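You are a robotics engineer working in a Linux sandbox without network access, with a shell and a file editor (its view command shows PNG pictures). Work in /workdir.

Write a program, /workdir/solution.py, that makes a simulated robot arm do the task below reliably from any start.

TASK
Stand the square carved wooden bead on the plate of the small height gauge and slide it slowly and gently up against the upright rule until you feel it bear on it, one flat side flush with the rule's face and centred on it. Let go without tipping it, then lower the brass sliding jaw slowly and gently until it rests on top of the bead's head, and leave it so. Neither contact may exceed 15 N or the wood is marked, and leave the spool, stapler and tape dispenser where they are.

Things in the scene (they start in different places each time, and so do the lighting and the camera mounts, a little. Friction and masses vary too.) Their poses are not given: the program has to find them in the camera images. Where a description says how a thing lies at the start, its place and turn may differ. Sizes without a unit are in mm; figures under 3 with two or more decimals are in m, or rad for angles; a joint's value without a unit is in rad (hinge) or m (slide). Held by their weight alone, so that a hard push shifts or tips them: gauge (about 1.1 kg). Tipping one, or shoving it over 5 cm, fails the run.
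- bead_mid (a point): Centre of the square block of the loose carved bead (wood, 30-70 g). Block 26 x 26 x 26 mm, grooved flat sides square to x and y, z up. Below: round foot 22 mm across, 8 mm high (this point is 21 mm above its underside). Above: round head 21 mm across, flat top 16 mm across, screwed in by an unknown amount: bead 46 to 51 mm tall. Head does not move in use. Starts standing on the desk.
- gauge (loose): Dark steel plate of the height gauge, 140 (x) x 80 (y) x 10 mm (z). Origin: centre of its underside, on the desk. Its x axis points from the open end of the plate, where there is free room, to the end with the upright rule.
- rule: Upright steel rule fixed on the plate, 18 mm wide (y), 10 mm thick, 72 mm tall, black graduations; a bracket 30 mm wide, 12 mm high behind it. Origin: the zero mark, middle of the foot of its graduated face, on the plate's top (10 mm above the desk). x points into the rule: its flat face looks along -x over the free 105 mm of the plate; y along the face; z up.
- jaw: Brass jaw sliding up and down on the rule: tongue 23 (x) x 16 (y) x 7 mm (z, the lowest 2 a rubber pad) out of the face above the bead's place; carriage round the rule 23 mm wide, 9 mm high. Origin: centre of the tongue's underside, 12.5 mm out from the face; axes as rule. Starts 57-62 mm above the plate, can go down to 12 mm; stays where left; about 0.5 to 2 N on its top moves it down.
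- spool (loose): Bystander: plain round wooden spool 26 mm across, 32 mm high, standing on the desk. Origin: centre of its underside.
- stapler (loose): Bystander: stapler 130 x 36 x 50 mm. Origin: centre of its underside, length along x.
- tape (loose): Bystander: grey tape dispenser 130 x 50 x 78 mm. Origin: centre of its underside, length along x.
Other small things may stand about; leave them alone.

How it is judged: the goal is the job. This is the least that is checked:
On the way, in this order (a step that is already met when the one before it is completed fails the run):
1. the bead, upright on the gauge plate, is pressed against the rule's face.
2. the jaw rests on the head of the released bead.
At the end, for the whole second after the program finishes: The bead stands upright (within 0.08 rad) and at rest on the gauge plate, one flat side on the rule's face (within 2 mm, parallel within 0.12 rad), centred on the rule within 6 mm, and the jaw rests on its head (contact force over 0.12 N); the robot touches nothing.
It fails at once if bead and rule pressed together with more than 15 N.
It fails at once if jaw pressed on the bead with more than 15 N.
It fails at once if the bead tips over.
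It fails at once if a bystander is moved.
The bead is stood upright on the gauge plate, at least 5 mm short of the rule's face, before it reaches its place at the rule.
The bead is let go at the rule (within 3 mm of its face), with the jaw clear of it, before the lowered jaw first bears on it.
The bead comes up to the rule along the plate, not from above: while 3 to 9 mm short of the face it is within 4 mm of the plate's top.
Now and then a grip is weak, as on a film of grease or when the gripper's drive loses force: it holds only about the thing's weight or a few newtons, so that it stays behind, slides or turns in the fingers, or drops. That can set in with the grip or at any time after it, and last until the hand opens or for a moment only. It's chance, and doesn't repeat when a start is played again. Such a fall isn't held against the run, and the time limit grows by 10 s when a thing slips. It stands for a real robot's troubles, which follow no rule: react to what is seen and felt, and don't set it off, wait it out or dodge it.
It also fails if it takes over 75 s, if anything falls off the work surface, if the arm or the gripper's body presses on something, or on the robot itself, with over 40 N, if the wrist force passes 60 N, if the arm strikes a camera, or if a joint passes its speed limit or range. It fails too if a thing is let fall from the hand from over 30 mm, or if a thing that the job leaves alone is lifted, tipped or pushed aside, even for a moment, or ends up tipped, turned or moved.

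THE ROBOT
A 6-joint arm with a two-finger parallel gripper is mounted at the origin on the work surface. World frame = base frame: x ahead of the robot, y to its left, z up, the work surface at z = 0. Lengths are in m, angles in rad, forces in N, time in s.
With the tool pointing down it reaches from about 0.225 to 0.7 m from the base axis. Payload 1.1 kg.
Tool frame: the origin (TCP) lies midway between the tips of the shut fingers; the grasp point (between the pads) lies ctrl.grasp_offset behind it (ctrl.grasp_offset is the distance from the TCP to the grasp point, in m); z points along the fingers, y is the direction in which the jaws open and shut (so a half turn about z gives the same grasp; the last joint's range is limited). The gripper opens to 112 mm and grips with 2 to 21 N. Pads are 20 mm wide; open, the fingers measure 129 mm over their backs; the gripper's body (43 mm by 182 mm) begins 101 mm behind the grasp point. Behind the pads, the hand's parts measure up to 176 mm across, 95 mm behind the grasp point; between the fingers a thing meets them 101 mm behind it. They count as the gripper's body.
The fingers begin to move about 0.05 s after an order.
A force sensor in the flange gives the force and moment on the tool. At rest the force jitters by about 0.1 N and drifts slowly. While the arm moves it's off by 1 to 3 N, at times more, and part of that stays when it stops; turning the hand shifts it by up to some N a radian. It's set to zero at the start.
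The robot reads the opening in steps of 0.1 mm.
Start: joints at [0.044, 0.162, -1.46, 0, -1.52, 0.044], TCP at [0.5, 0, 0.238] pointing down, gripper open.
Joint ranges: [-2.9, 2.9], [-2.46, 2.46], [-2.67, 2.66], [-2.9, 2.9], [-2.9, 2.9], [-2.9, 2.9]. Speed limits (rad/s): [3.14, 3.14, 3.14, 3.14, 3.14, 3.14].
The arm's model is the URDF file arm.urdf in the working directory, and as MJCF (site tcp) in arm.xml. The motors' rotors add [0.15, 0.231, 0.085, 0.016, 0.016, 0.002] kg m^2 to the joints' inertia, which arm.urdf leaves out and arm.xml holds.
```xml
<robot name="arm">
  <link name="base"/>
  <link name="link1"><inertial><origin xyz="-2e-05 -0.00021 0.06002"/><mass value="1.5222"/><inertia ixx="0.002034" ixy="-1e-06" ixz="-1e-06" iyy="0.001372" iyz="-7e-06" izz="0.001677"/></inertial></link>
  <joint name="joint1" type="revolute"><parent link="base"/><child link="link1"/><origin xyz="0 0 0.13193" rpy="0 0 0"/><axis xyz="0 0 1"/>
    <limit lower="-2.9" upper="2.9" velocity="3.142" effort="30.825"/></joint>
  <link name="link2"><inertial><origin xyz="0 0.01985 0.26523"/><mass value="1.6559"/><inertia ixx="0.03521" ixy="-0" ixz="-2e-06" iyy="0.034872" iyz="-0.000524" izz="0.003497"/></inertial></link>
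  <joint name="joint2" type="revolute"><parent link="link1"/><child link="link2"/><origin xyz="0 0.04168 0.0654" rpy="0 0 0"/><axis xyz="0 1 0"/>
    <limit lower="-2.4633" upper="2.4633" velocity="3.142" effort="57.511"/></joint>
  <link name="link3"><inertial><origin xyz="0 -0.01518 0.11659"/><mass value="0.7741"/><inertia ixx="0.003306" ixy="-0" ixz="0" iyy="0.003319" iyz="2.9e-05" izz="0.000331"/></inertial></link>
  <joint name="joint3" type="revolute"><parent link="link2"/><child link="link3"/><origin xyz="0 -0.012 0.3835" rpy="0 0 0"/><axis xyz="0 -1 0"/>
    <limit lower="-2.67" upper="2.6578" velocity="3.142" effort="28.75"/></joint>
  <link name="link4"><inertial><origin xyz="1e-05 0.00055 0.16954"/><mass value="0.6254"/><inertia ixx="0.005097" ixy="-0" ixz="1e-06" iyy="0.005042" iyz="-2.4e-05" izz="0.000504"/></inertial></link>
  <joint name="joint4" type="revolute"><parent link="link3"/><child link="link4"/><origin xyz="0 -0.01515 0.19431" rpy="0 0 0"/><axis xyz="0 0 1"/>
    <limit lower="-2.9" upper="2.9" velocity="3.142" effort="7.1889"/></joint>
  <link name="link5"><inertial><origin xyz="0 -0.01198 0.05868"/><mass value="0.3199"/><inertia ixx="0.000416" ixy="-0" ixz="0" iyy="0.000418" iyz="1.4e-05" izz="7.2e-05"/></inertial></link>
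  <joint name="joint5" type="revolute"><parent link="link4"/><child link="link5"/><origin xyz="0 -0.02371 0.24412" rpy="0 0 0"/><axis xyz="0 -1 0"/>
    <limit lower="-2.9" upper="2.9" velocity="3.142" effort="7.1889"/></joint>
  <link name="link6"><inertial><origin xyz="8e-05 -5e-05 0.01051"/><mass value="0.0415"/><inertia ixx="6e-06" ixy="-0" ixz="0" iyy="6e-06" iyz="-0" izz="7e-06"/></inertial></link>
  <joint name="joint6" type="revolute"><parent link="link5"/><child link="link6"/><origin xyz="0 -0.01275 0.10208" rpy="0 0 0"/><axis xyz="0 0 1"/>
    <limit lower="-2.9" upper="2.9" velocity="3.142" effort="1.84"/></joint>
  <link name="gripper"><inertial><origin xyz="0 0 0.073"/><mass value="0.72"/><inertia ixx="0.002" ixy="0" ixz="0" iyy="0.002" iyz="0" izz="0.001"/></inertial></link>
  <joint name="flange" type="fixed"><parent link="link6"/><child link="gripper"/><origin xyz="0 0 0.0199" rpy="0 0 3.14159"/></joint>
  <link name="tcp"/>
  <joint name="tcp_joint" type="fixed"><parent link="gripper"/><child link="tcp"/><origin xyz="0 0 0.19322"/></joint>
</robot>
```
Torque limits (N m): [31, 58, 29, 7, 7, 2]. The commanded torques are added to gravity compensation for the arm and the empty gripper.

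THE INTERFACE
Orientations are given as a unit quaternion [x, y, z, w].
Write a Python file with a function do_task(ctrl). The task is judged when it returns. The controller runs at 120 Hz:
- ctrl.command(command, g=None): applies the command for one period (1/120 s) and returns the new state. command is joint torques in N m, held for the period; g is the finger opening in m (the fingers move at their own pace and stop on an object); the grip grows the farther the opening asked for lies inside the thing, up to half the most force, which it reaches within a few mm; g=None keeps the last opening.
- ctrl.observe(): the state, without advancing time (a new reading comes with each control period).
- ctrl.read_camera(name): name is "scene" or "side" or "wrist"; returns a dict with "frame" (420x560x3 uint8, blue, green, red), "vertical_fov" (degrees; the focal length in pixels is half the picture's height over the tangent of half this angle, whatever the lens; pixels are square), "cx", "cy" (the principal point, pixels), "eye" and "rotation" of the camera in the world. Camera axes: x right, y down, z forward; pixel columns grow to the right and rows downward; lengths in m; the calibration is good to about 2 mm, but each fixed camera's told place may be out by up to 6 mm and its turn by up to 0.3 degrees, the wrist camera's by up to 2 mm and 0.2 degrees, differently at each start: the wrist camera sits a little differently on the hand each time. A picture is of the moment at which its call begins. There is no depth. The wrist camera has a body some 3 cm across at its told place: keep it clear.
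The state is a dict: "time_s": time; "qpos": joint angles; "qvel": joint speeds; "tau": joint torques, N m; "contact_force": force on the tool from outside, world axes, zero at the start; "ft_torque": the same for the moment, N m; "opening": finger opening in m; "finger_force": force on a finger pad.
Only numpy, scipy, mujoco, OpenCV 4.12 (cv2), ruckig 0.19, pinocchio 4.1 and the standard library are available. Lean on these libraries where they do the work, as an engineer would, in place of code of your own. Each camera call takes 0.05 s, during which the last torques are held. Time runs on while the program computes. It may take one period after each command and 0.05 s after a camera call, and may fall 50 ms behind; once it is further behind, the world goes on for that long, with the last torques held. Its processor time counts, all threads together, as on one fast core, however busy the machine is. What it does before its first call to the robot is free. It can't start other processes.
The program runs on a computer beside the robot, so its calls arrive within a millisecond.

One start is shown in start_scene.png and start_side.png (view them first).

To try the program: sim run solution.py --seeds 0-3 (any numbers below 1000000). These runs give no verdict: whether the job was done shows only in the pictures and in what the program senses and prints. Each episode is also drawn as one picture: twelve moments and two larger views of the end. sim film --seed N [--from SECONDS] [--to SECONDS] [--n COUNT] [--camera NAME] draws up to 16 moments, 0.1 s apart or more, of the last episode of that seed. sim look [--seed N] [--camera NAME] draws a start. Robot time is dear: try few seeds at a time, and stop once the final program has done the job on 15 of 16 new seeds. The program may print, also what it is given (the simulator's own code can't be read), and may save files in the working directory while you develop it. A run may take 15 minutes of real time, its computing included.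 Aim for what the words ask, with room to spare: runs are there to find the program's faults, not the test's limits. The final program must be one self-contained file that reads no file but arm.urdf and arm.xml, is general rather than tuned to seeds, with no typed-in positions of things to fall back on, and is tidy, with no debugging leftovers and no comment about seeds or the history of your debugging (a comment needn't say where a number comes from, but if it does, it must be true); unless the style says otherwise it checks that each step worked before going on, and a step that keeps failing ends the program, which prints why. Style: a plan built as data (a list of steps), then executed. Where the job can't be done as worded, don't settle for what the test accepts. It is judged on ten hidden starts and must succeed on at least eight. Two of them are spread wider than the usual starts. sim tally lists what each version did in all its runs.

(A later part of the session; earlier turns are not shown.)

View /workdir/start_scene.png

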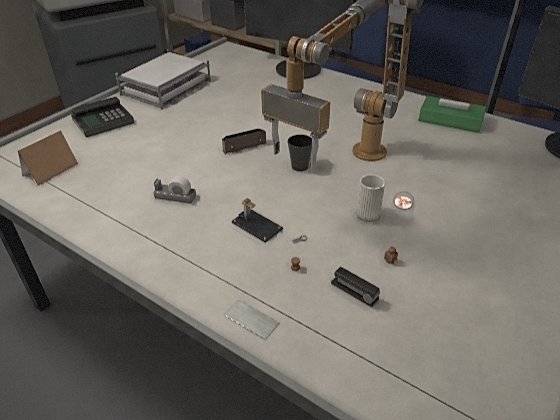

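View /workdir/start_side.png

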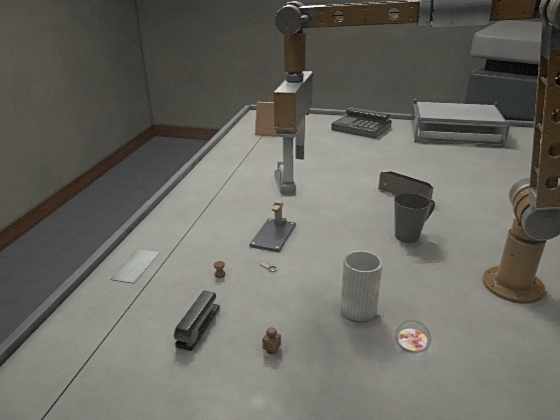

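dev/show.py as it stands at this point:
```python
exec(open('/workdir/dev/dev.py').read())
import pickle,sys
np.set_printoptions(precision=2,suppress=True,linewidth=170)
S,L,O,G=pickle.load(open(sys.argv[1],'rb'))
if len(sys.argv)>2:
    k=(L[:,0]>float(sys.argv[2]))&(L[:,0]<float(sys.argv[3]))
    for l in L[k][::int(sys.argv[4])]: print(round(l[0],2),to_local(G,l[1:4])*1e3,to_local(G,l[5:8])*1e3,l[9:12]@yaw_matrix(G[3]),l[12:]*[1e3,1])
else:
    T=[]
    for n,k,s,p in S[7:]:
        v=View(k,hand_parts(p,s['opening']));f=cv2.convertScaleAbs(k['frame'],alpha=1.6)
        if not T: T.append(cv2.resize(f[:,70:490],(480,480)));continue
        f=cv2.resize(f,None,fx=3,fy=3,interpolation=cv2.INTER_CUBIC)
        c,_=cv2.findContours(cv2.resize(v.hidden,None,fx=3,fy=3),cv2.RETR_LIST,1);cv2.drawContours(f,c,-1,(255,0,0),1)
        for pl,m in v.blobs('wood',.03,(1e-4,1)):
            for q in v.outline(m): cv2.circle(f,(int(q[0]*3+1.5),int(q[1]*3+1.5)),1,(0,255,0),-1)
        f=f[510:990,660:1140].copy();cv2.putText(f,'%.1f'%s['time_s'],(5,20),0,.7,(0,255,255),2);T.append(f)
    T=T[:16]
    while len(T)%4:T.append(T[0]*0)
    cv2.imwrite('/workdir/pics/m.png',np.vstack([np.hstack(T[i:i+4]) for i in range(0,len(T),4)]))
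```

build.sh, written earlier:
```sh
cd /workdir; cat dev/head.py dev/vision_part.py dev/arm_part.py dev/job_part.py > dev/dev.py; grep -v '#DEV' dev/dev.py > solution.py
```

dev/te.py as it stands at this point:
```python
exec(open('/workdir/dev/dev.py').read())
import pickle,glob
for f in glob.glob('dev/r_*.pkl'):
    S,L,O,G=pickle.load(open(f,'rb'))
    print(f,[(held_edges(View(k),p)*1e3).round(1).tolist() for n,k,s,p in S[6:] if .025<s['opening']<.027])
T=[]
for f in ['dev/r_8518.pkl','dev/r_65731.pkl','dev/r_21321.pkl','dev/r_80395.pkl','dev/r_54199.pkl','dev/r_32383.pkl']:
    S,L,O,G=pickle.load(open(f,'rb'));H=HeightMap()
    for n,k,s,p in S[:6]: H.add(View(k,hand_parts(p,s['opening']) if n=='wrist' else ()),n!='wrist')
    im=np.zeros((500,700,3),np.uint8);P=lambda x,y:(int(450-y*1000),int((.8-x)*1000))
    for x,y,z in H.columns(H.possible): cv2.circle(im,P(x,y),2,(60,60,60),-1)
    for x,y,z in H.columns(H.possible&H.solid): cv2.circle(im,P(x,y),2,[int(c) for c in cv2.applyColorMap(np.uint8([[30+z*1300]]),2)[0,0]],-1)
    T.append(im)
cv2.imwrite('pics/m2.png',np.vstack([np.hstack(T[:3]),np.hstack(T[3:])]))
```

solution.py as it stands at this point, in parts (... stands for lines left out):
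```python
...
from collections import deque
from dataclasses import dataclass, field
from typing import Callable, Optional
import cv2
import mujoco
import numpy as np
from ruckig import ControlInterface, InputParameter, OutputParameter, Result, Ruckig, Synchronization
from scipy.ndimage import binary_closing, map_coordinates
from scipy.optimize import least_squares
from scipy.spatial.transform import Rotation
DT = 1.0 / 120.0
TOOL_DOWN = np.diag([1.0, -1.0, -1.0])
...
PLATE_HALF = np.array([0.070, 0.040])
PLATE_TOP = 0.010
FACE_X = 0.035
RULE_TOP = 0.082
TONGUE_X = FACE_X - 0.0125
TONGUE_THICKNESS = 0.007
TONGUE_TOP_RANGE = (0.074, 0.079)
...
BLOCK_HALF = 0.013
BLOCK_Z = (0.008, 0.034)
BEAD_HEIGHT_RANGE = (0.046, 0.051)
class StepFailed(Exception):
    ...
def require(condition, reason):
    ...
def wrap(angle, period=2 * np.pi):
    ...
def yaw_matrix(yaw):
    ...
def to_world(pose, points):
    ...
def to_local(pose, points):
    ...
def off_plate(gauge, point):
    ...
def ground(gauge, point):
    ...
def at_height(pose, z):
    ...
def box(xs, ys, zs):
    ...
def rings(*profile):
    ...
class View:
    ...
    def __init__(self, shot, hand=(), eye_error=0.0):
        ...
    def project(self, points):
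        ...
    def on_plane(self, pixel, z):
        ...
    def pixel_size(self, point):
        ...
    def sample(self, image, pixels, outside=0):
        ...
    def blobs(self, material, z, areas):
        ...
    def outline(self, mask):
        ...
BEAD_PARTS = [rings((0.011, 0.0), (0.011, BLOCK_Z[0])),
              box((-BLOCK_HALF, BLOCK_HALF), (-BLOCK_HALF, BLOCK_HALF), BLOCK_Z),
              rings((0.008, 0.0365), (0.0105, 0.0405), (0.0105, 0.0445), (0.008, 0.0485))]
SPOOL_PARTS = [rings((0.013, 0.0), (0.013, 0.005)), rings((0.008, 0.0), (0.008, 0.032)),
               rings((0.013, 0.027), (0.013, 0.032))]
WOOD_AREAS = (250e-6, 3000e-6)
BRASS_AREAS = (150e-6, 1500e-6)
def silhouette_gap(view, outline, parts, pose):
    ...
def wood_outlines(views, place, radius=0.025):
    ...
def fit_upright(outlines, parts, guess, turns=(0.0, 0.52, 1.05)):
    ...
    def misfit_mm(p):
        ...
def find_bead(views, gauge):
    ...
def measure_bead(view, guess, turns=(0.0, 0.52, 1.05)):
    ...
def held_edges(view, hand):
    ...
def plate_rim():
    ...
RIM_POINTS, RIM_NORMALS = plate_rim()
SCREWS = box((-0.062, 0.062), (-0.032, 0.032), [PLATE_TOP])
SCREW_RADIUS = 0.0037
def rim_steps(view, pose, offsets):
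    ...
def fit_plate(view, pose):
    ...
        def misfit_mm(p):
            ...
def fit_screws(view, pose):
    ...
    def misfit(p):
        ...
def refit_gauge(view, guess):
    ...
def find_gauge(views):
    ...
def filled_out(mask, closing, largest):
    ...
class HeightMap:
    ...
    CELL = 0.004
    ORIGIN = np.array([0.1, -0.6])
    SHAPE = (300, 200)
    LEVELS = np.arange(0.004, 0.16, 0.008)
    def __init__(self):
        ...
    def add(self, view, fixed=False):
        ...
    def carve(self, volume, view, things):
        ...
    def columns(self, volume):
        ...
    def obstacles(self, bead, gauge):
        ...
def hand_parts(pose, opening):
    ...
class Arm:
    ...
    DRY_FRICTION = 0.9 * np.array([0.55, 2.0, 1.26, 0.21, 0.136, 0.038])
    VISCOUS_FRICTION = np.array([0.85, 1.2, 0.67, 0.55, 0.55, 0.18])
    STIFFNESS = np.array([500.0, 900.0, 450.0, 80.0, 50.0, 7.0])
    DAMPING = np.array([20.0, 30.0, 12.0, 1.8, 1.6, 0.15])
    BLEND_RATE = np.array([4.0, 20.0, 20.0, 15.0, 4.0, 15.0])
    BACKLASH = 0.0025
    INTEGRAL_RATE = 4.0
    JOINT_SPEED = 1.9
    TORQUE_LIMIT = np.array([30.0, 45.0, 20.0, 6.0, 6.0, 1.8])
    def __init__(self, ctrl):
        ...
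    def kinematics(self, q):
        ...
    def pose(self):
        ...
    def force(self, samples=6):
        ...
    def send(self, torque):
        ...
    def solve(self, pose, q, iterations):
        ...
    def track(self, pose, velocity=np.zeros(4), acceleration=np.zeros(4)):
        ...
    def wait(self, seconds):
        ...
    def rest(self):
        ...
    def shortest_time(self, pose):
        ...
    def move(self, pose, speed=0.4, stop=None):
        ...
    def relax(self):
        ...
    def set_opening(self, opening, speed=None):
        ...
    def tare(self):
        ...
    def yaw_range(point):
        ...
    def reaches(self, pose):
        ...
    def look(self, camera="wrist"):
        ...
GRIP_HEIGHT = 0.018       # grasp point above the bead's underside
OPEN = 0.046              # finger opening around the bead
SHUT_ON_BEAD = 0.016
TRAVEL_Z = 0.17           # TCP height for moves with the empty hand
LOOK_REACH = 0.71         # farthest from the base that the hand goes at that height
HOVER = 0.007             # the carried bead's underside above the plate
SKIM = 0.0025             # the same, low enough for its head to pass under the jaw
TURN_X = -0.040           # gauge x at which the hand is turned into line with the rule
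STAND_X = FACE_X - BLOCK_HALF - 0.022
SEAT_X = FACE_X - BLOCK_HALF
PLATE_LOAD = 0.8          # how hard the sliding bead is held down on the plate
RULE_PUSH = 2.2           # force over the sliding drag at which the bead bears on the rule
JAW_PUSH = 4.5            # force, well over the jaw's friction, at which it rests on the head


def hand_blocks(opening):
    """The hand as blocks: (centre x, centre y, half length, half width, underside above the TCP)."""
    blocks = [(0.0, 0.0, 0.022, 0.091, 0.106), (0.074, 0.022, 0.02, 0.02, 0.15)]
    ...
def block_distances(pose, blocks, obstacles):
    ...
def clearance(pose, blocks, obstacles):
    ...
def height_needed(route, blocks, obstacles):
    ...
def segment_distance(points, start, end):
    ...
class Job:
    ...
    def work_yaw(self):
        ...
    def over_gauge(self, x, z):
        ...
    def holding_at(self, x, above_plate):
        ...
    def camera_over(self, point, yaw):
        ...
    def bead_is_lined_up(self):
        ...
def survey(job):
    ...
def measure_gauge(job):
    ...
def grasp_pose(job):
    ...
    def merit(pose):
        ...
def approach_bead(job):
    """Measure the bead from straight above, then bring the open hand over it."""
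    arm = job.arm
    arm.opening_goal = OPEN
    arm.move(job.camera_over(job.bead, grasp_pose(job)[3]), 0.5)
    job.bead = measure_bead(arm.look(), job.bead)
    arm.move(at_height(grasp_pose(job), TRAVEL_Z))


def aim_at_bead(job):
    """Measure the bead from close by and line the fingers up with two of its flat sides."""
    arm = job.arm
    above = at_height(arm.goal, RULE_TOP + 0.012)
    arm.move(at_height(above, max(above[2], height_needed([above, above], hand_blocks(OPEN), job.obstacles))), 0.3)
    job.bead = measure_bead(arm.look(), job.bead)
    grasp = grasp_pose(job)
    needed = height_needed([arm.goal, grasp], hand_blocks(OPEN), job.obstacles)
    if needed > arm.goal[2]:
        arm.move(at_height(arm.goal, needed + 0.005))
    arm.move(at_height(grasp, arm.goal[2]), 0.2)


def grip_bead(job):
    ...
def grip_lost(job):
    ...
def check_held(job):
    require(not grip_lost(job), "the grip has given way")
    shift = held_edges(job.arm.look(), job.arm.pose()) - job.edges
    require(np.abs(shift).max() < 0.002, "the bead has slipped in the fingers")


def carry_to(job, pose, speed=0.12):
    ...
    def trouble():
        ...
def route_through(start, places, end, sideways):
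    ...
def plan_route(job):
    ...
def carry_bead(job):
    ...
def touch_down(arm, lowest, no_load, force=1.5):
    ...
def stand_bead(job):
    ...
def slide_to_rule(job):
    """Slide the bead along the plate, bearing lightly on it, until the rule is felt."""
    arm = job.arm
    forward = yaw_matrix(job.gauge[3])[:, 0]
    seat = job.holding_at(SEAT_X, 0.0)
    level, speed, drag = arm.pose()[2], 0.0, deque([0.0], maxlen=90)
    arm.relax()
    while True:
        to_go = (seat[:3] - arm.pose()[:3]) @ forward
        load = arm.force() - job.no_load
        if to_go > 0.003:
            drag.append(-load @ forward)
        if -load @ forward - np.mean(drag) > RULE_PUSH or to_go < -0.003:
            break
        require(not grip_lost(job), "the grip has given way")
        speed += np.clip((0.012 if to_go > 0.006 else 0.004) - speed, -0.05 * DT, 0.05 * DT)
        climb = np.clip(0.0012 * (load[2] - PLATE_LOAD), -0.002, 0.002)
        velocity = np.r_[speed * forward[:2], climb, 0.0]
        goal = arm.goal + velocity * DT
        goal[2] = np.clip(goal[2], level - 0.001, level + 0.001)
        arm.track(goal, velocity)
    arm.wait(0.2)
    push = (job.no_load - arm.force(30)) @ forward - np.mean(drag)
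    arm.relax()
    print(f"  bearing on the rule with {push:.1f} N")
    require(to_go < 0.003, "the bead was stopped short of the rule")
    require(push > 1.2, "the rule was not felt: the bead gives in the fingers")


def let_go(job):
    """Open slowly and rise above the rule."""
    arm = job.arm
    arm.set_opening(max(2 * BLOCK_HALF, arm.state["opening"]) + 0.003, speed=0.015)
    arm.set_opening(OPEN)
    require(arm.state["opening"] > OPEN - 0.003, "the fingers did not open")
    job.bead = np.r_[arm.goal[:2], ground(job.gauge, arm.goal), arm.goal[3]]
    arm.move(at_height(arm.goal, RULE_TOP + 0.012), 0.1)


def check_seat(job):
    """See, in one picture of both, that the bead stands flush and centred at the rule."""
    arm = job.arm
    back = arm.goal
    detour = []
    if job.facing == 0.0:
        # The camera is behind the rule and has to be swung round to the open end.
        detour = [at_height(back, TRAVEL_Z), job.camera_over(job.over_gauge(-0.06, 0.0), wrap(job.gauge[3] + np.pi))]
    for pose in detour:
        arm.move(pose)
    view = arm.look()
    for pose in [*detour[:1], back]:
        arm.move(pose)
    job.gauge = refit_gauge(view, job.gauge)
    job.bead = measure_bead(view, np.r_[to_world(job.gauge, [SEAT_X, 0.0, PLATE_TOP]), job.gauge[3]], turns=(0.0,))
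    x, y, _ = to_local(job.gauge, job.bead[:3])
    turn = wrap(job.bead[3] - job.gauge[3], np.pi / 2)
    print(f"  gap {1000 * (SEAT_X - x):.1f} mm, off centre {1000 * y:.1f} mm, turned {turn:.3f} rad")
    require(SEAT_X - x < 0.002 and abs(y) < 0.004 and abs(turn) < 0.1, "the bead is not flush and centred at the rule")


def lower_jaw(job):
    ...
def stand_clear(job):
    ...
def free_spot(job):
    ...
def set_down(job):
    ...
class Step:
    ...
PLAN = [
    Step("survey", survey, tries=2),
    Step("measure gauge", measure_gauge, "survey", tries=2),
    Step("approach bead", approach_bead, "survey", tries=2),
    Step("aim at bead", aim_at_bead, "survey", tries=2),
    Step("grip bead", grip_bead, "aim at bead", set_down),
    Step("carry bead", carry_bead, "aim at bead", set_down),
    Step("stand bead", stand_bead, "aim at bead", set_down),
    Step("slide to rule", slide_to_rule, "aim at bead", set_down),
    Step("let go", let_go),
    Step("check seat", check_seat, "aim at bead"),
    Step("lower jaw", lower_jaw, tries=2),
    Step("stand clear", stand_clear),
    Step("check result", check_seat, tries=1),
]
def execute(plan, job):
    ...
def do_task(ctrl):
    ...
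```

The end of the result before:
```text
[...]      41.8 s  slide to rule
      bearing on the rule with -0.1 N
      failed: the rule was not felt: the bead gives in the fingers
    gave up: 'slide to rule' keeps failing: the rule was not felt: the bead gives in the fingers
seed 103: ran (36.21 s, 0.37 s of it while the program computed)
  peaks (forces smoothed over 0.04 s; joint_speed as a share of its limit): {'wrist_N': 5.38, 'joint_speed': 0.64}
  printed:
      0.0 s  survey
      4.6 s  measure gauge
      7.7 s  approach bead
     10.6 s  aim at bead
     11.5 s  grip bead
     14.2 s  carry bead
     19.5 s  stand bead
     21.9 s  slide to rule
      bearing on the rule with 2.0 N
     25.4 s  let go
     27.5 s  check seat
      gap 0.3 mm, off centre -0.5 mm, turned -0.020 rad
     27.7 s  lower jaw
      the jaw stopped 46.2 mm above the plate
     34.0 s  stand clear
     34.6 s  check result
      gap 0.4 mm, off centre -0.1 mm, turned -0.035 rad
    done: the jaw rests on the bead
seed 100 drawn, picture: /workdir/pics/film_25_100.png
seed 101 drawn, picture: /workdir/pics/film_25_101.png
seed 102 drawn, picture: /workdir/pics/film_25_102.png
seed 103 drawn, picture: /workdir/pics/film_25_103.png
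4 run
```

```bash
cd /workdir; sim run dev/dev.py --seeds 102 | grep -v '^    plate\|cand' | tee dev/o.txt; f=$(grep -o 'dev/r_.*pkl' dev/o.txt); python dev/show.py $f; python dev/show.py $f 19.4 24.6 8; echo;  python dev/show.py $f 30.8 35 8
```

View /workdir/pics/m.png

```text
seed 102: ran (48.56 s, 0.44 s of it while the program computed)
  peaks (forces smoothed over 0.04 s; joint_speed as a share of its limit): {'wrist_N': 2.5, 'joint_speed': 0.61}
  printed:
      0.0 s  survey
      4.6 s  measure gauge
    screws [ 0.5261 -0.0153 -1.7924 -0.0024] 0.07 [0.88, 0.9, 0.89, 0.9]
    screws [ 5.2530e-01 -1.4700e-02 -1.7923e+00 -1.6000e-03] 0.14 [0.89, 0.9, 0.89, 0.89]
      mount [0.0006 0.0002]
      7.6 s  approach bead
      grasps [[-1.1, 128.6], [0.4, 102.2], [2.0, 128.6]]
      bead [0.4462 0.1856 0.     0.441 ] 0.32 79
      grasps [[-1.1, 127.3], [0.4, 101.6], [2.0, 127.3]]
      9.5 s  aim at bead
      bead [0.4468 0.1858 0.     0.4601] 0.67 81
      grasps [[-1.1, 126.5], [0.5, 101.8], [2.0, 126.5]]
     10.6 s  grip bead
      grip 0.025993 10.43639525771141 -0.00030769370746569263 [-0.02    0.0195]
     13.3 s  carry bead
      route 0.0 [[0.534, 0.024, 0.024, 0.495]]
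      held 14.1 [0. 0.]
      held 15.7 [0. 0.]
      held 17.8 [-0.3  0.5]
     17.8 s  stand bead
     20.2 s  slide to rule
      bearing on the rule with 0.6 N
      rule -0.003 [-0.1  1.8  0.7] 0.66 1.1447736139064135e-05
      failed: the rule was not felt: the bead gives in the fingers
     26.5 s  aim at bead
      bead [ 0.5193 -0.04    0.01    2.8934] 0.44 44
      grasps [[-1.8, 10.4], [-0.2, 0.5], [1.3, 10.4]]
     27.0 s  grip bead
      grip 0.025993 10.49910306930542 -2.5293490580962934e-05 [-0.03825  0.0205 ]
     29.5 s  carry bead
     29.5 s  stand bead
     31.4 s  slide to rule
      bearing on the rule with -0.4 N
      rule -0.003 [0.  0.3 0.9] 0.44 3.962409312818771e-05
      failed: the rule was not felt: the bead gives in the fingers
     36.9 s  aim at bead
      bead [ 0.5196 -0.0397  0.01    1.345 ] 0.56 42
      grasps [[-1.8, 10.8], [-0.2, 0.4], [1.3, 10.8]]
     37.2 s  grip bead
      grip 0.025993 10.499807596206665 -9.608313375010535e-05 [-0.03825  0.02025]
     39.8 s  carry bead
     39.8 s  stand bead
     41.7 s  slide to rule
      bearing on the rule with 0.1 N
      rule -0.003 [0.1 0.3 0.7] 0.21 -5.742878032316545e-06
      failed: the rule was not felt: the bead gives in the fingers
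    gave up: 'slide to rule' keeps failing: the rule was not felt: the bead gives in the fingers
    dev/r_91308.pkl
seed 102 drawn, picture: /workdir/pics/film_26_102.png
1 run
19.41 [-0.72 -1.08 18.9 ] [-0.31 -0.   19.  ] [ 0.33  0.42 -0.66] [25.99 10.44]
19.48 [-1.45 -0.73 18.96] [-0.31 -0.   19.  ] [ 0.11  0.84 -0.65] [25.99 10.44]
19.54 [-2.05 -0.45 18.96] [-0.31 -0.   19.  ] [-0.16  0.57 -0.67] [25.99 10.44]
19.61 [-1.75 -0.15 18.94] [-0.31 -0.   19.  ] [-0.18  0.89 -0.52] [25.99 10.44]
19.68 [-0.97  0.09 18.97] [-0.31 -0.   18.95] [ 0.01  0.34 -0.56] [25.99 10.44]
19.74 [-0.3   0.37 18.71] [-0.31 -0.   18.62] [ 0.13  0.18 -0.55] [25.99 10.44]
19.81 [ 0.27  0.43 18.58] [-0.31 -0.   18.22] [ 0.09 -0.04 -0.79] [25.99 10.44]
19.88 [ 0.77  0.49 18.47] [-0.31 -0.   17.82] [-0.    0.48 -0.62] [25.99 10.44]
19.94 [ 1.15  0.53 17.83] [-0.31 -0.   17.42] [ 0.43  0.12 -0.44] [25.99 10.44]
20.01 [ 1.38  0.31 17.14] [-0.31 -0.   17.02] [ 0.03  0.63 -0.84] [25.99 10.44]
20.08 [ 0.83  0.13 16.82] [-0.31 -0.   16.62] [ 0.37  0.83 -0.48] [25.99 10.44]
20.14 [ 0.28  0.1  16.65] [-0.31 -0.   16.22] [ 1.2  0.4 -0.2] [25.99 10.44]
20.21 [ 0.09  0.16 16.66] [-0.31 -0.   15.82] [0.57 0.06 1.15] [25.99 10.44]
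20.27 [ 0.1   0.16 16.65] [ 0.11  0.14 16.71] [0.24 0.5  1.1 ] [25.99 10.44]
20.34 [ 0.07  0.13 16.65] [ 0.35  0.14 16.78] [0.63 0.09 0.29] [25.99 10.44]
20.41 [ 0.09  0.15 16.66] [ 0.81  0.14 16.8 ] [ 0.35  0.3  -0.01] [25.99 10.44]
20.48 [ 0.11  0.12 16.66] [ 1.49  0.14 16.79] [ 0.37 -0.06 -0.47] [25.99 10.44]
20.54 [ 0.58  0.22 16.66] [ 2.29  0.14 16.75] [ 0.58 -0.3  -0.03] [25.99 10.44]
20.61 [ 2.32  0.33 16.65] [ 3.09  0.14 16.74] [-0.04  0.04  0.05] [25.99 10.44]
20.68 [ 3.95  0.41 16.67] [ 3.89  0.14 16.74] [-0.12  0.14 -0.27] [25.99 10.44]
20.74 [ 5.23  0.52 16.66] [ 4.69  0.14 16.71] [-0.49 -0.03 -0.36] [25.99 10.44]
20.81 [ 6.2   0.49 16.66] [ 5.49  0.14 16.67] [-0.21  0.1  -0.52] [25.99 10.44]
20.88 [ 6.88  0.44 16.65] [ 6.29  0.14 16.62] [-0.57  0.36 -0.25] [25.99 10.44]
20.94 [ 7.24  0.42 16.63] [ 7.09  0.14 16.6 ] [-0.18  0.26  0.  ] [25.99 10.44]
21.01 [ 7.47  0.46 16.68] [ 7.89  0.14 16.59] [-0.28  0.21  0.09] [25.99 10.44]
21.08 [ 7.62  0.44 16.65] [ 8.69  0.14 16.59] [-0.61  0.03 -0.01] [25.99 10.44]
21.14 [ 8.65  0.46 16.64] [ 9.49  0.14 16.59] [-1.38  0.39  0.65] [25.99 10.44]
21.21 [ 9.97  0.48 16.66] [10.29  0.14 16.62] [-0.02  0.13 -0.01] [25.99 10.44]
21.28 [10.94  0.48 16.65] [11.09  0.14 16.63] [-0.22  0.06 -0.06] [25.99 10.44]
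21.34 [11.63  0.46 16.67] [11.89  0.14 16.63] [-0.3   0.32 -0.39] [25.99 10.44]
21.41 [12.48  0.42 16.67] [12.69  0.14 16.6 ] [-0.48 -0.1  -0.02] [25.99 10.44]
21.48 [13.42  0.44 16.65] [13.49  0.14 16.59] [-0.28 -0.14  0.01] [25.99 10.44]
21.54 [14.23  0.45 16.67] [14.29  0.14 16.59] [-1.02  0.59  0.29] [25.99 10.44]
21.61 [15.05  0.41 16.64] [15.09  0.14 16.61] [-0.49  0.74  0.4 ] [25.99 10.44]
21.68 [15.88  0.37 16.64] [15.88  0.14 16.63] [-0.44  0.43  0.06] [25.99 10.44]
21.74 [16.63  0.42 16.64] [16.53  0.14 16.62] [-0.64  0.13 -0.22] [25.99 10.44]
21.81 [17.01  0.54 16.68] [16.96  0.14 16.6 ] [-0.67  0.43  0.11] [25.99 10.44]
21.88 [17.2   0.48 16.62] [17.23  0.14 16.6 ] [-0.72  0.42 -0.08] [25.99 10.44]
21.94 [17.38  0.52 16.66] [17.5   0.14 16.6 ] [-0.73  0.3  -0.09] [25.99 10.44]
22.01 [17.67  0.49 16.65] [17.76  0.14 16.62] [-0.64  0.43  0.03] [25.99 10.44]
22.08 [17.99  0.52 16.66] [18.03  0.14 16.61] [-0.91  0.31  0.34] [25.99 10.44]
22.14 [18.21  0.54 16.65] [18.3   0.14 16.63] [-0.72  0.34  0.33] [25.99 10.44]
22.21 [18.55  0.52 16.65] [18.56  0.14 16.64] [-0.8   0.54  0.11] [25.99 10.44]
22.28 [18.82  0.56 16.66] [18.83  0.14 16.65] [-0.48  0.7   0.02] [25.99 10.44]
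22.34 [19.01  0.55 16.65] [19.1   0.14 16.66] [-0.54  0.66  0.26] [25.99 10.44]
22.41 [19.34  0.57 16.66] [19.36  0.14 16.66] [-0.52  0.78  0.05] [25.99 10.44]
22.48 [19.6   0.51 16.64] [19.63  0.14 16.66] [-0.75  0.56  0.32] [25.99 10.44]
22.54 [19.94  0.44 16.65] [19.9   0.14 16.67] [-0.9   0.95  0.03] [25.99 10.44]
22.61 [20.21  0.38 16.65] [20.16  0.14 16.66] [-1.07  0.65 -0.17] [25.99 10.44]
22.68 [20.47  0.34 16.66] [20.43  0.14 16.66] [-1.32  0.42 -0.01] [25.99 10.44]
22.74 [20.71  0.35 16.65] [20.7   0.14 16.65] [-1.15  0.52  0.15] [25.99 10.44]
22.81 [20.89  0.32 16.68] [20.96  0.14 16.65] [-1.13  0.74 -0.07] [25.99 10.44]
22.88 [20.9   0.27 16.62] [21.23  0.14 16.64] [-1.52  0.35  0.04] [25.99 10.43]
22.94 [20.9   0.28 16.64] [21.5   0.14 16.63] [-1.92  0.7  -0.08] [25.99 10.43]
23.01 [20.91  0.28 16.67] [21.76  0.14 16.62] [-2.48  0.7   0.04] [25.99 10.43]
23.08 [20.94  0.24 16.64] [22.03  0.14 16.61] [-2.54  0.63  0.09] [25.99 10.43]
23.14 [21.28  0.16 16.66] [22.3   0.14 16.6 ] [-2.3   0.67 -0.03] [25.99 10.43]
23.21 [21.78  0.12 16.66] [22.56  0.14 16.61] [-2.29  0.25  0.67] [25.99 10.43]
23.28 [22.22  0.14 16.65] [22.83  0.14 16.63] [-2.34  0.4   0.25] [25.99 10.43]
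23.34 [22.53  0.14 16.65] [23.1   0.14 16.65] [-1.8   0.67  0.04] [25.99 10.43]
23.41 [22.82  0.14 16.66] [23.36  0.14 16.66] [-1.78  0.54  0.51] [25.99 10.43]
23.48 [23.18  0.1  16.64] [23.63  0.14 16.68] [-1.77  0.39  0.37] [25.99 10.43]
23.54 [23.47  0.13 16.69] [23.9   0.14 16.71] [-1.49  0.89  0.03] [25.99 10.43]
23.61 [23.79  0.11 16.64] [24.16  0.14 16.71] [-1.75  0.2   0.33] [25.99 10.43]
23.68 [24.03  0.11 16.66] [24.43  0.14 16.71] [-1.92 -0.03  0.1 ] [25.99 10.43]
23.74 [24.27  0.1  16.67] [24.7   0.14 16.71] [-2.15  0.26 -0.05] [25.99 10.43]
23.81 [24.55  0.1  16.67] [24.96  0.14 16.71] [-1.73  0.14  0.1 ] [25.99 10.43]
23.88 [24.81  0.1  16.67] [25.1   0.14 16.71] [-1.18  0.43  0.37] [25.99 10.43]
23.94 [24.8   0.05 16.64] [25.1   0.14 16.71] [-0.77  0.44  0.08] [25.99 10.43]
24.01 [24.83  0.05 16.64] [25.1   0.14 16.71] [-1.08  0.52 -0.05] [25.99 10.43]
24.08 [24.82  0.09 16.67] [24.82  0.08 16.67] [-0.48  0.92 -0.1 ] [25.99 10.44]
24.14 [24.82  0.07 16.67] [24.82  0.08 16.67] [-0.26  0.46 -0.16] [25.99 10.43]
24.21 [24.83  0.08 16.67] [24.82  0.08 16.67] [-0.54  0.39 -0.2 ] [25.99 10.43]
24.28 [24.8   0.08 16.67] [24.82  0.08 16.67] [-0.15  0.49  0.16] [25.99 10.44]
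24.34 [24.8   0.09 16.69] [24.82  0.08 16.65] [-0.17  0.29  0.16] [25.99 10.44]
24.41 [24.81  0.05 16.64] [24.82  0.08 16.52] [-0.35  0.33  0.01] [25.99 10.44]
24.48 [24.78  0.09 16.68] [24.79  0.08 16.69] [-0.28  0.52  0.38] [25.99 10.44]
24.54 [24.8   0.05 16.64] [24.79  0.08 16.69] [-0.24  0.51  0.31] [25.99 10.44]

30.81 [11.03 -1.01 19.02] [ 9.97 -0.   19.  ] [ 0.47  0.51 -1.14] [25.99 10.5 ]
30.88 [10.84 -0.58 19.07] [ 9.97 -0.   18.99] [ 0.93  0.7  -0.92] [25.99 10.5 ]
30.94 [10.51 -0.14 18.75] [ 9.97 -0.   18.76] [ 0.7  -0.13 -0.26] [25.99 10.5 ]
31.01 [10.3   0.08 18.21] [ 9.97 -0.   18.37] [ 0.78  0.3  -0.91] [25.99 10.5 ]
31.08 [10.2   0.39 18.13] [ 9.97 -0.   17.97] [ 0.89 -0.03 -0.75] [25.99 10.5 ]
31.14 [10.09  0.52 17.68] [ 9.97 -0.   17.57] [ 0.55 -0.17 -0.5 ] [25.99 10.5 ]
31.21 [10.04  0.35 17.11] [ 9.97 -0.   17.17] [ 0.89  0.26 -0.69] [25.99 10.5 ]
31.28 [10.04  0.18 16.77] [ 9.97 -0.   16.77] [ 1.31  0.28 -0.28] [25.99 10.5 ]
31.34 [ 9.97  0.22 16.67] [ 9.97 -0.   16.37] [ 0.84  0.5  -0.32] [25.99 10.5 ]
31.41 [10.01  0.22 16.65] [ 9.97 -0.   15.97] [0.99 0.48 0.98] [25.99 10.5 ]
31.48 [ 9.97  0.24 16.67] [10.05  0.23 16.73] [1.04 0.53 1.29] [25.99 10.5 ]
31.54 [ 9.99  0.24 16.67] [10.31  0.23 16.83] [0.88 0.62 1.12] [25.99 10.5 ]
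31.61 [10.02  0.23 16.67] [10.8   0.23 16.91] [0.9  0.72 0.21] [25.99 10.5 ]
31.68 [ 9.99  0.24 16.68] [11.51  0.23 16.93] [ 0.7   0.36 -0.2 ] [25.99 10.5 ]
31.74 [10.91  0.32 16.7 ] [12.31  0.23 16.92] [ 0.71  0.49 -0.65] [25.99 10.5 ]
31.81 [12.45  0.38 16.67] [13.11  0.23 16.87] [ 0.68 -0.41 -0.62] [25.99 10.5 ]
31.88 [13.84  0.43 16.7 ] [13.91  0.23 16.83] [ 0.32  0.54 -0.69] [25.99 10.5 ]
31.94 [15.03  0.44 16.67] [14.71  0.23 16.79] [ 0.05 -0.3  -0.44] [25.99 10.5 ]
32.01 [16.03  0.41 16.66] [15.51  0.23 16.77] [-0.22  0.41 -0.45] [25.99 10.5 ]
32.08 [16.8   0.46 16.67] [16.18  0.23 16.72] [-0.19 -0.02 -0.95] [25.99 10.5 ]
32.14 [17.26  0.56 16.69] [16.63  0.23 16.68] [-0.07  0.44 -0.51] [25.99 10.5 ]
32.21 [17.43  0.55 16.68] [16.91  0.23 16.64] [-0.1   0.17  0.02] [25.99 10.5 ]
32.28 [17.41  0.57 16.7 ] [17.18  0.23 16.63] [ 0.05  0.14 -0.32] [25.99 10.5 ]
32.34 [17.4   0.57 16.71] [17.45  0.23 16.62] [ 0.09  0.1  -0.42] [25.99 10.5 ]
32.41 [17.42  0.58 16.68] [17.71  0.23 16.61] [ 0.06 -0.   -0.11] [25.99 10.5 ]
32.48 [17.43  0.53 16.67] [17.98  0.23 16.6 ] [-0.14  0.24 -0.05] [25.99 10.5 ]
32.54 [17.43  0.54 16.67] [18.25  0.23 16.59] [-0.16 -0.19 -0.08] [25.99 10.5 ]
32.61 [17.43  0.55 16.69] [18.51  0.23 16.58] [ 0.31 -0.4  -0.23] [25.99 10.5 ]
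32.67 [17.69  0.55 16.66] [18.78  0.23 16.58] [-0.1  -0.01  0.18] [25.99 10.5 ]
32.74 [18.32  0.58 16.68] [19.05  0.23 16.58] [-0.43  0.14 -0.28] [25.99 10.5 ]
32.81 [18.78  0.6  16.69] [19.31  0.23 16.58] [-0.43  0.52 -0.07] [25.99 10.5 ]
32.88 [19.16  0.57 16.65] [19.58  0.23 16.59] [-0.63  0.29  0.04] [25.99 10.5 ]
32.94 [19.52  0.56 16.68] [19.85  0.23 16.6 ] [-0.68  0.25  0.09] [25.99 10.5 ]
33.01 [19.87  0.56 16.67] [20.11  0.23 16.62] [-0.47  0.03 -0.17] [25.99 10.5 ]
33.08 [20.17  0.55 16.66] [20.38  0.23 16.63] [-0.52  0.26 -0.14] [25.99 10.5 ]
33.14 [20.42  0.54 16.68] [20.65  0.23 16.63] [-0.38  0.25 -0.22] [25.99 10.5 ]
33.21 [20.74  0.58 16.71] [20.91  0.23 16.63] [-0.5   0.4   0.04] [25.99 10.5 ]
33.28 [21.06  0.53 16.67] [21.18  0.23 16.64] [-0.25  0.27 -0.05] [25.99 10.5 ]
33.34 [21.36  0.55 16.69] [21.45  0.23 16.65] [-0.17  0.11  0.08] [25.99 10.5 ]
33.41 [21.63  0.55 16.69] [21.71  0.23 16.65] [-0.45  0.3   0.19] [25.99 10.5 ]
33.48 [21.86  0.53 16.69] [21.98  0.23 16.65] [-0.46 -0.24  0.09] [25.99 10.5 ]
33.54 [22.13  0.5  16.66] [22.25  0.23 16.66] [-0.4   0.15  0.16] [25.99 10.5 ]
33.61 [22.46  0.45 16.65] [22.51  0.23 16.68] [-0.   -0.12 -0.33] [25.99 10.5 ]
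33.67 [22.71  0.43 16.66] [22.78  0.23 16.69] [ 0.04 -0.04  0.01] [25.99 10.5 ]
33.74 [22.93  0.48 16.68] [23.05  0.23 16.68] [ 0.18  0.31 -0.32] [25.99 10.5 ]
33.81 [23.2   0.42 16.67] [23.31  0.23 16.67] [-0.01 -0.18 -0.17] [25.99 10.5 ]
33.88 [23.5   0.36 16.66] [23.58  0.23 16.67] [-0.26  0.25 -0.04] [25.99 10.5 ]
33.94 [23.77  0.36 16.67] [23.85  0.23 16.66] [-0.24  0.41 -0.06] [25.99 10.5 ]
34.01 [24.    0.36 16.69] [24.11  0.23 16.66] [ 0.2   0.55 -0.14] [25.99 10.5 ]
34.08 [24.28  0.33 16.65] [24.38  0.23 16.66] [0.34 0.18 0.2 ] [25.99 10.5 ]
34.14 [24.61  0.24 16.63] [24.65  0.23 16.66] [0.41 0.41 0.02] [25.99 10.5 ]
34.21 [24.89  0.3  16.68] [24.91  0.23 16.67] [-0.02  0.59  0.06] [25.99 10.5 ]
34.28 [25.02  0.28 16.69] [24.98  0.23 16.67] [ 0.47  0.55 -0.1 ] [25.99 10.5 ]
34.34 [25.04  0.27 16.67] [24.98  0.23 16.67] [0.48 0.53 0.04] [25.99 10.5 ]
34.41 [25.04  0.31 16.69] [24.98  0.23 16.67] [ 0.27  0.61 -0.04] [25.99 10.5 ]
34.48 [25.02  0.29 16.69] [25.02  0.3  16.71] [0.38 0.45 0.07] [25.99 10.5 ]
34.54 [25.02  0.24 16.66] [25.02  0.3  16.71] [0.31 0.54 0.07] [25.99 10.5 ]
34.61 [25.05  0.25 16.67] [25.02  0.3  16.71] [ 0.31  0.53 -0.02] [25.99 10.5 ]
34.67 [25.04  0.29 16.68] [25.02  0.3  16.71] [0.37 0.65 0.13] [25.99 10.5 ]
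34.74 [25.03  0.28 16.67] [25.02  0.3  16.66] [ 0.33  0.63 -0.04] [25.99 10.5 ]
34.81 [25.04  0.29 16.67] [25.02  0.3  16.51] [0.39 0.66 0.02] [25.99 10.5 ]
34.88 [25.01  0.29 16.68] [25.02  0.29 16.69] [0.18 0.72 0.05] [25.99 10.5 ]
34.94 [25.02  0.3  16.71] [25.02  0.29 16.69] [ 0.2   0.62 -0.17] [25.99  0.77]
```

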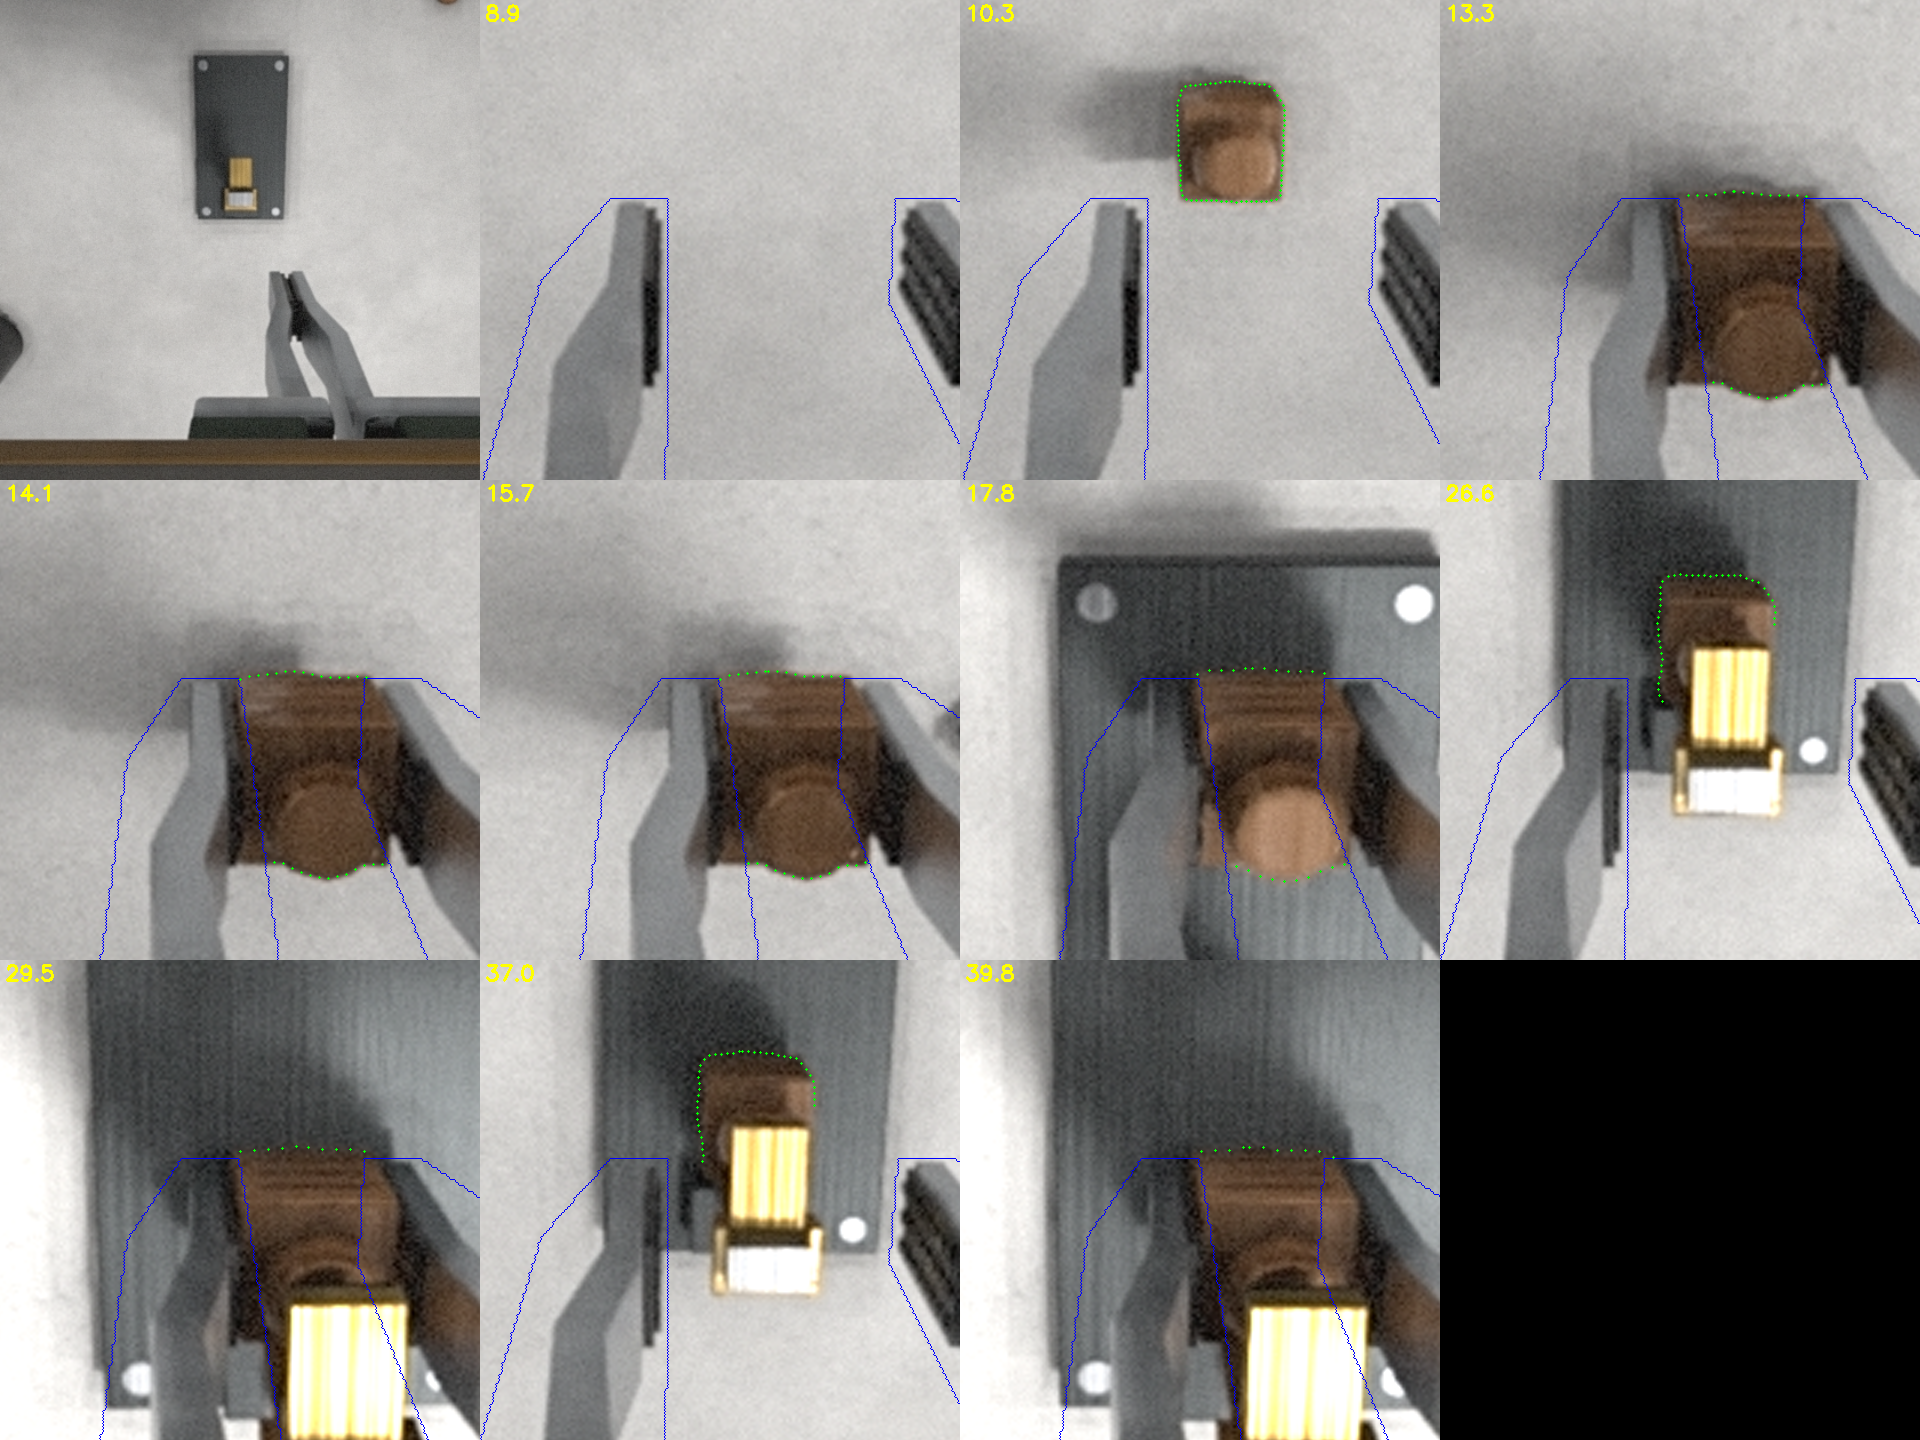

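```bash
cd /workdir; cat > dev/tn.py <<'E'
exec(open('/workdir/solution.py').read())
import pickle,glob
for f in sorted(glob.glob('dev/r_*.pkl')):
    S,L,O,G=pickle.load(open(f,'rb'));fw=yaw_matrix(G[3])[:,0]
    x=to_local(G,L[:,1:4])[:,0];xg=to_local(G,L[:,5:8])[:,0];F=-L[:,9:12]@fw;v=np.r_[0,np.diff(xg)]/DT
    k=(np.abs(v-.004)<.0003)&(L[:,3]<.021)&(L[:,13]>5);idx=np.where(k)[0]
    for seg in np.split(idx,np.where(np.diff(idx)>1)[0]+1):
        if len(seg)<60:continue
        a=seg[0]+60;base=F[a-90:a].mean();m=np.array([F[i-30:i].mean()-base for i in range(seg[0],seg[-1]+1)])
        print(f,'x%.1f-%.1f'%(x[seg[0]]*1e3,x[seg[-1]]*1e3),' '.join('%.1f'%q for q in m[::15]),'| %.1f'%m[-1])
E
python dev/tn.py
```

```text
dev/r_21321.pkl x18.6-21.8 0.1 0.0 -0.1 -0.1 -0.1 -0.2 -0.2 -0.0 0.5 1.5 | 1.7
dev/r_29050.pkl x16.9-21.6 -0.0 -0.1 -0.0 -0.0 0.1 0.2 0.2 0.2 0.3 0.3 0.5 1.0 | 1.6
dev/r_32383.pkl x15.8-21.1 0.1 0.1 0.0 -0.0 -0.2 -0.3 -0.3 -0.3 -0.5 -0.6 -0.6 -0.5 -0.2 0.5 | 1.4
dev/r_34708.pkl x15.4-25.7 -0.3 -0.1 0.0 0.2 0.3 0.1 0.0 0.1 0.1 -0.1 -0.1 -0.1 -0.2 0.2 1.1 1.6 1.5 1.4 1.5 1.6 1.6 | 1.6
dev/r_4595.pkl x16.8-21.2 0.1 0.1 -0.1 -0.1 -0.0 0.1 -0.0 -0.2 -0.1 0.1 0.1 0.3 0.8 1.5 | 1.6
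dev/r_52986.pkl x17.5-22.4 0.4 0.2 -0.1 -0.3 -0.3 -0.2 -0.1 -0.0 0.0 0.3 0.5 0.5 0.5 0.6 0.6 1.0 | 1.5
dev/r_54199.pkl x15.3-20.9 0.2 -0.1 -0.2 -0.1 -0.0 0.0 0.1 0.1 0.1 0.1 0.1 0.0 0.4 1.1 1.8 | 1.9
dev/r_65731.pkl x17.0-21.4 0.0 -0.0 -0.1 0.0 0.0 -0.0 0.1 0.2 0.2 0.1 0.2 0.6 1.1 | 1.7
dev/r_80395.pkl x16.6-23.7 0.0 0.1 0.0 -0.0 -0.0 0.1 0.3 0.3 0.3 0.2 0.1 0.2 0.4 0.5 0.5 | 0.5
dev/r_80395.pkl x19.1-24.4 -0.0 -0.0 -0.0 -0.1 0.0 0.1 -0.0 -0.2 -0.3 -0.5 -0.6 -0.5 -0.2 0.3 1.0 | 1.2
dev/r_8518.pkl x15.6-21.9 -0.1 0.3 0.2 0.0 -0.1 -0.3 -0.4 -0.2 -0.1 -0.1 -0.2 -0.3 -0.3 -0.2 0.3 1.0 1.6 | 1.9
dev/r_91308.pkl x17.1-24.7 -0.1 0.0 0.1 0.2 0.0 -0.2 -0.0 0.2 0.4 0.6 1.2 1.7 1.6 1.3 1.1 1.1 1.1 | 1.2
dev/r_91308.pkl x17.4-25.0 0.1 0.0 -0.0 -0.0 -0.1 0.1 0.4 0.6 0.5 0.4 0.3 0.3 0.3 0.0 0.0 0.1 -0.1 | -0.2
dev/r_91308.pkl x16.6-24.9 -0.1 0.1 0.1 -0.0 -0.1 0.1 0.2 0.3 0.4 0.4 0.4 0.4 0.3 0.3 0.5 0.4 | 0.4
```

```bash
cd /workdir; python - <<'E'
exec(open('dev/ed.py').read())
s=open('dev/job_part.py').read()
s=rep(s,"PLATE_LOAD = 0.8 ","PLATE_LOAD = 0.6 ")
s=rep(s,"RULE_PUSH = 2.2           # force over the sliding drag at which the bead bears on the rule","RULE_PUSH = 1.1           # lasting force over the sliding drag that tells of the rule; little more shifts the gauge")
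s=between(s,"        load = arm.force() - job.no_load\n","        require(not grip_lost(job), \"the grip has given way\")\n        speed",'''        load = arm.force() - job.no_load
        if to_go > 0.003:
            drag.append(-load @ forward)
        push = (job.no_load - arm.force(30)) @ forward - np.mean(drag)
        if push > RULE_PUSH * (1.0 if to_go < 0.003 else 2.0):
            break
        require(to_go > -0.0035, "the rule was not felt")
''')
s=between(s,"    arm.wait(0.2)\n    push =","def let_go",'''    arm.wait(0.25)
    push = (job.no_load - arm.force(30)) @ forward - np.mean(drag)
    arm.relax()
    print('  rule', round(to_go, 4), load.round(1), np.mean(drag).round(2), arm.goal[2] - level)  #DEV
    require(to_go < 0.003, "the bead was stopped short of the rule")
    require(push > 0.5 * RULE_PUSH, "the bead does not keep bearing on the rule")
    print(f"  bearing on the rule with {push:.1f} N")


''')
s=rep(s,'''    job.bead = measure_bead(arm.look(), job.bead)
    grasp = grasp_pose(job)
''','''    view = arm.look()
    if job.bead[2] > 0:
        job.gauge = refit_gauge(view, job.gauge)
    job.bead = measure_bead(view, job.bead)
    grasp = grasp_pose(job)
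''')
s=rep(s,"Measure the bead from close by and line the fingers up with two of its flat sides.","Measure the bead from close by, and the gauge if it stands on it; line the fingers up with two flat sides.")
open('dev/job_part.py','w').write(s)
E
sh dev/build.sh; awk 'length>120' solution.py; sim run solution.py --seeds 102,200-203 | grep -v ' s  \(survey\|measure\|approach\|aim\|grip\|let go\|stand\|check\|lower\|slide\)'
```

```text
seed 102: ran (33.82 s, 0.38 s of it while the program computed)
  peaks (forces smoothed over 0.04 s; joint_speed as a share of its limit): {'wrist_N': 5.73, 'joint_speed': 0.61}
  printed:
     13.2 s  carry bead
      bearing on the rule with 2.0 N
      gap 0.5 mm, off centre -0.4 mm, turned -0.016 rad
      the jaw stopped 46.7 mm above the plate
      gap 0.9 mm, off centre -0.3 mm, turned -0.008 rad
    done: the jaw rests on the bead
seed 200: ran (43.75 s, 0.53 s of it while the program computed)
  peaks (forces smoothed over 0.04 s; joint_speed as a share of its limit): {'wrist_N': 3.88, 'joint_speed': 0.59}
  printed:
     13.4 s  carry bead
      failed: the grip gave way or the bead met something
     21.5 s  carry bead
      bearing on the rule with 1.6 N
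      gap 0.8 mm, off centre -0.6 mm, turned -0.034 rad
      the jaw stopped 47.4 mm above the plate
      gap 0.8 mm, off centre -0.7 mm, turned -0.028 rad
    done: the jaw rests on the bead
seed 201: ran (38.71 s, 0.36 s of it while the program computed)
  peaks (forces smoothed over 0.04 s; joint_speed as a share of its limit): {'wrist_N': 4.46, 'joint_speed': 0.64}
  printed:
     14.3 s  carry bead
      bearing on the rule with 1.8 N
      gap 0.9 mm, off centre 0.2 mm, turned -0.019 rad
      the jaw stopped 46.3 mm above the plate
      gap 0.9 mm, off centre 0.4 mm, turned -0.024 rad
    done: the jaw rests on the bead
seed 202: ran (34.96 s, 0.4 s of it while the program computed)
  peaks (forces smoothed over 0.04 s; joint_speed as a share of its limit): {'wrist_N': 4.58, 'joint_speed': 0.62}
  printed:
     13.7 s  carry bead
      bearing on the rule with 2.1 N
      gap 0.4 mm, off centre -0.1 mm, turned -0.027 rad
      the jaw stopped 49.6 mm above the plate
      gap 0.6 mm, off centre -0.1 mm, turned -0.032 rad
    done: the jaw rests on the bead
seed 203: ran (39.12 s, 0.54 s of it while the program computed)
  peaks (forces smoothed over 0.04 s; joint_speed as a share of its limit): {'wrist_N': 4.59, 'joint_speed': 0.55}
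  printed:
     13.9 s  carry bead
      bearing on the rule with 2.1 N
      gap 0.7 mm, off centre 0.3 mm, turned -0.026 rad
      the jaw stopped 47.0 mm above the plate
      gap 1.0 mm, off centre 0.4 mm, turned -0.021 rad
    done: the jaw rests on the bead
seed 102 drawn, picture: /workdir/pics/film_31_102.png
seed 200 drawn, picture: /workdir/pics/film_31_200.png
seed 201 drawn, picture: /workdir/pics/film_31_201.png
seed 202 drawn, picture: /workdir/pics/film_31_202.png
seed 203 drawn, picture: /workdir/pics/film_31_203.png
5 run
```

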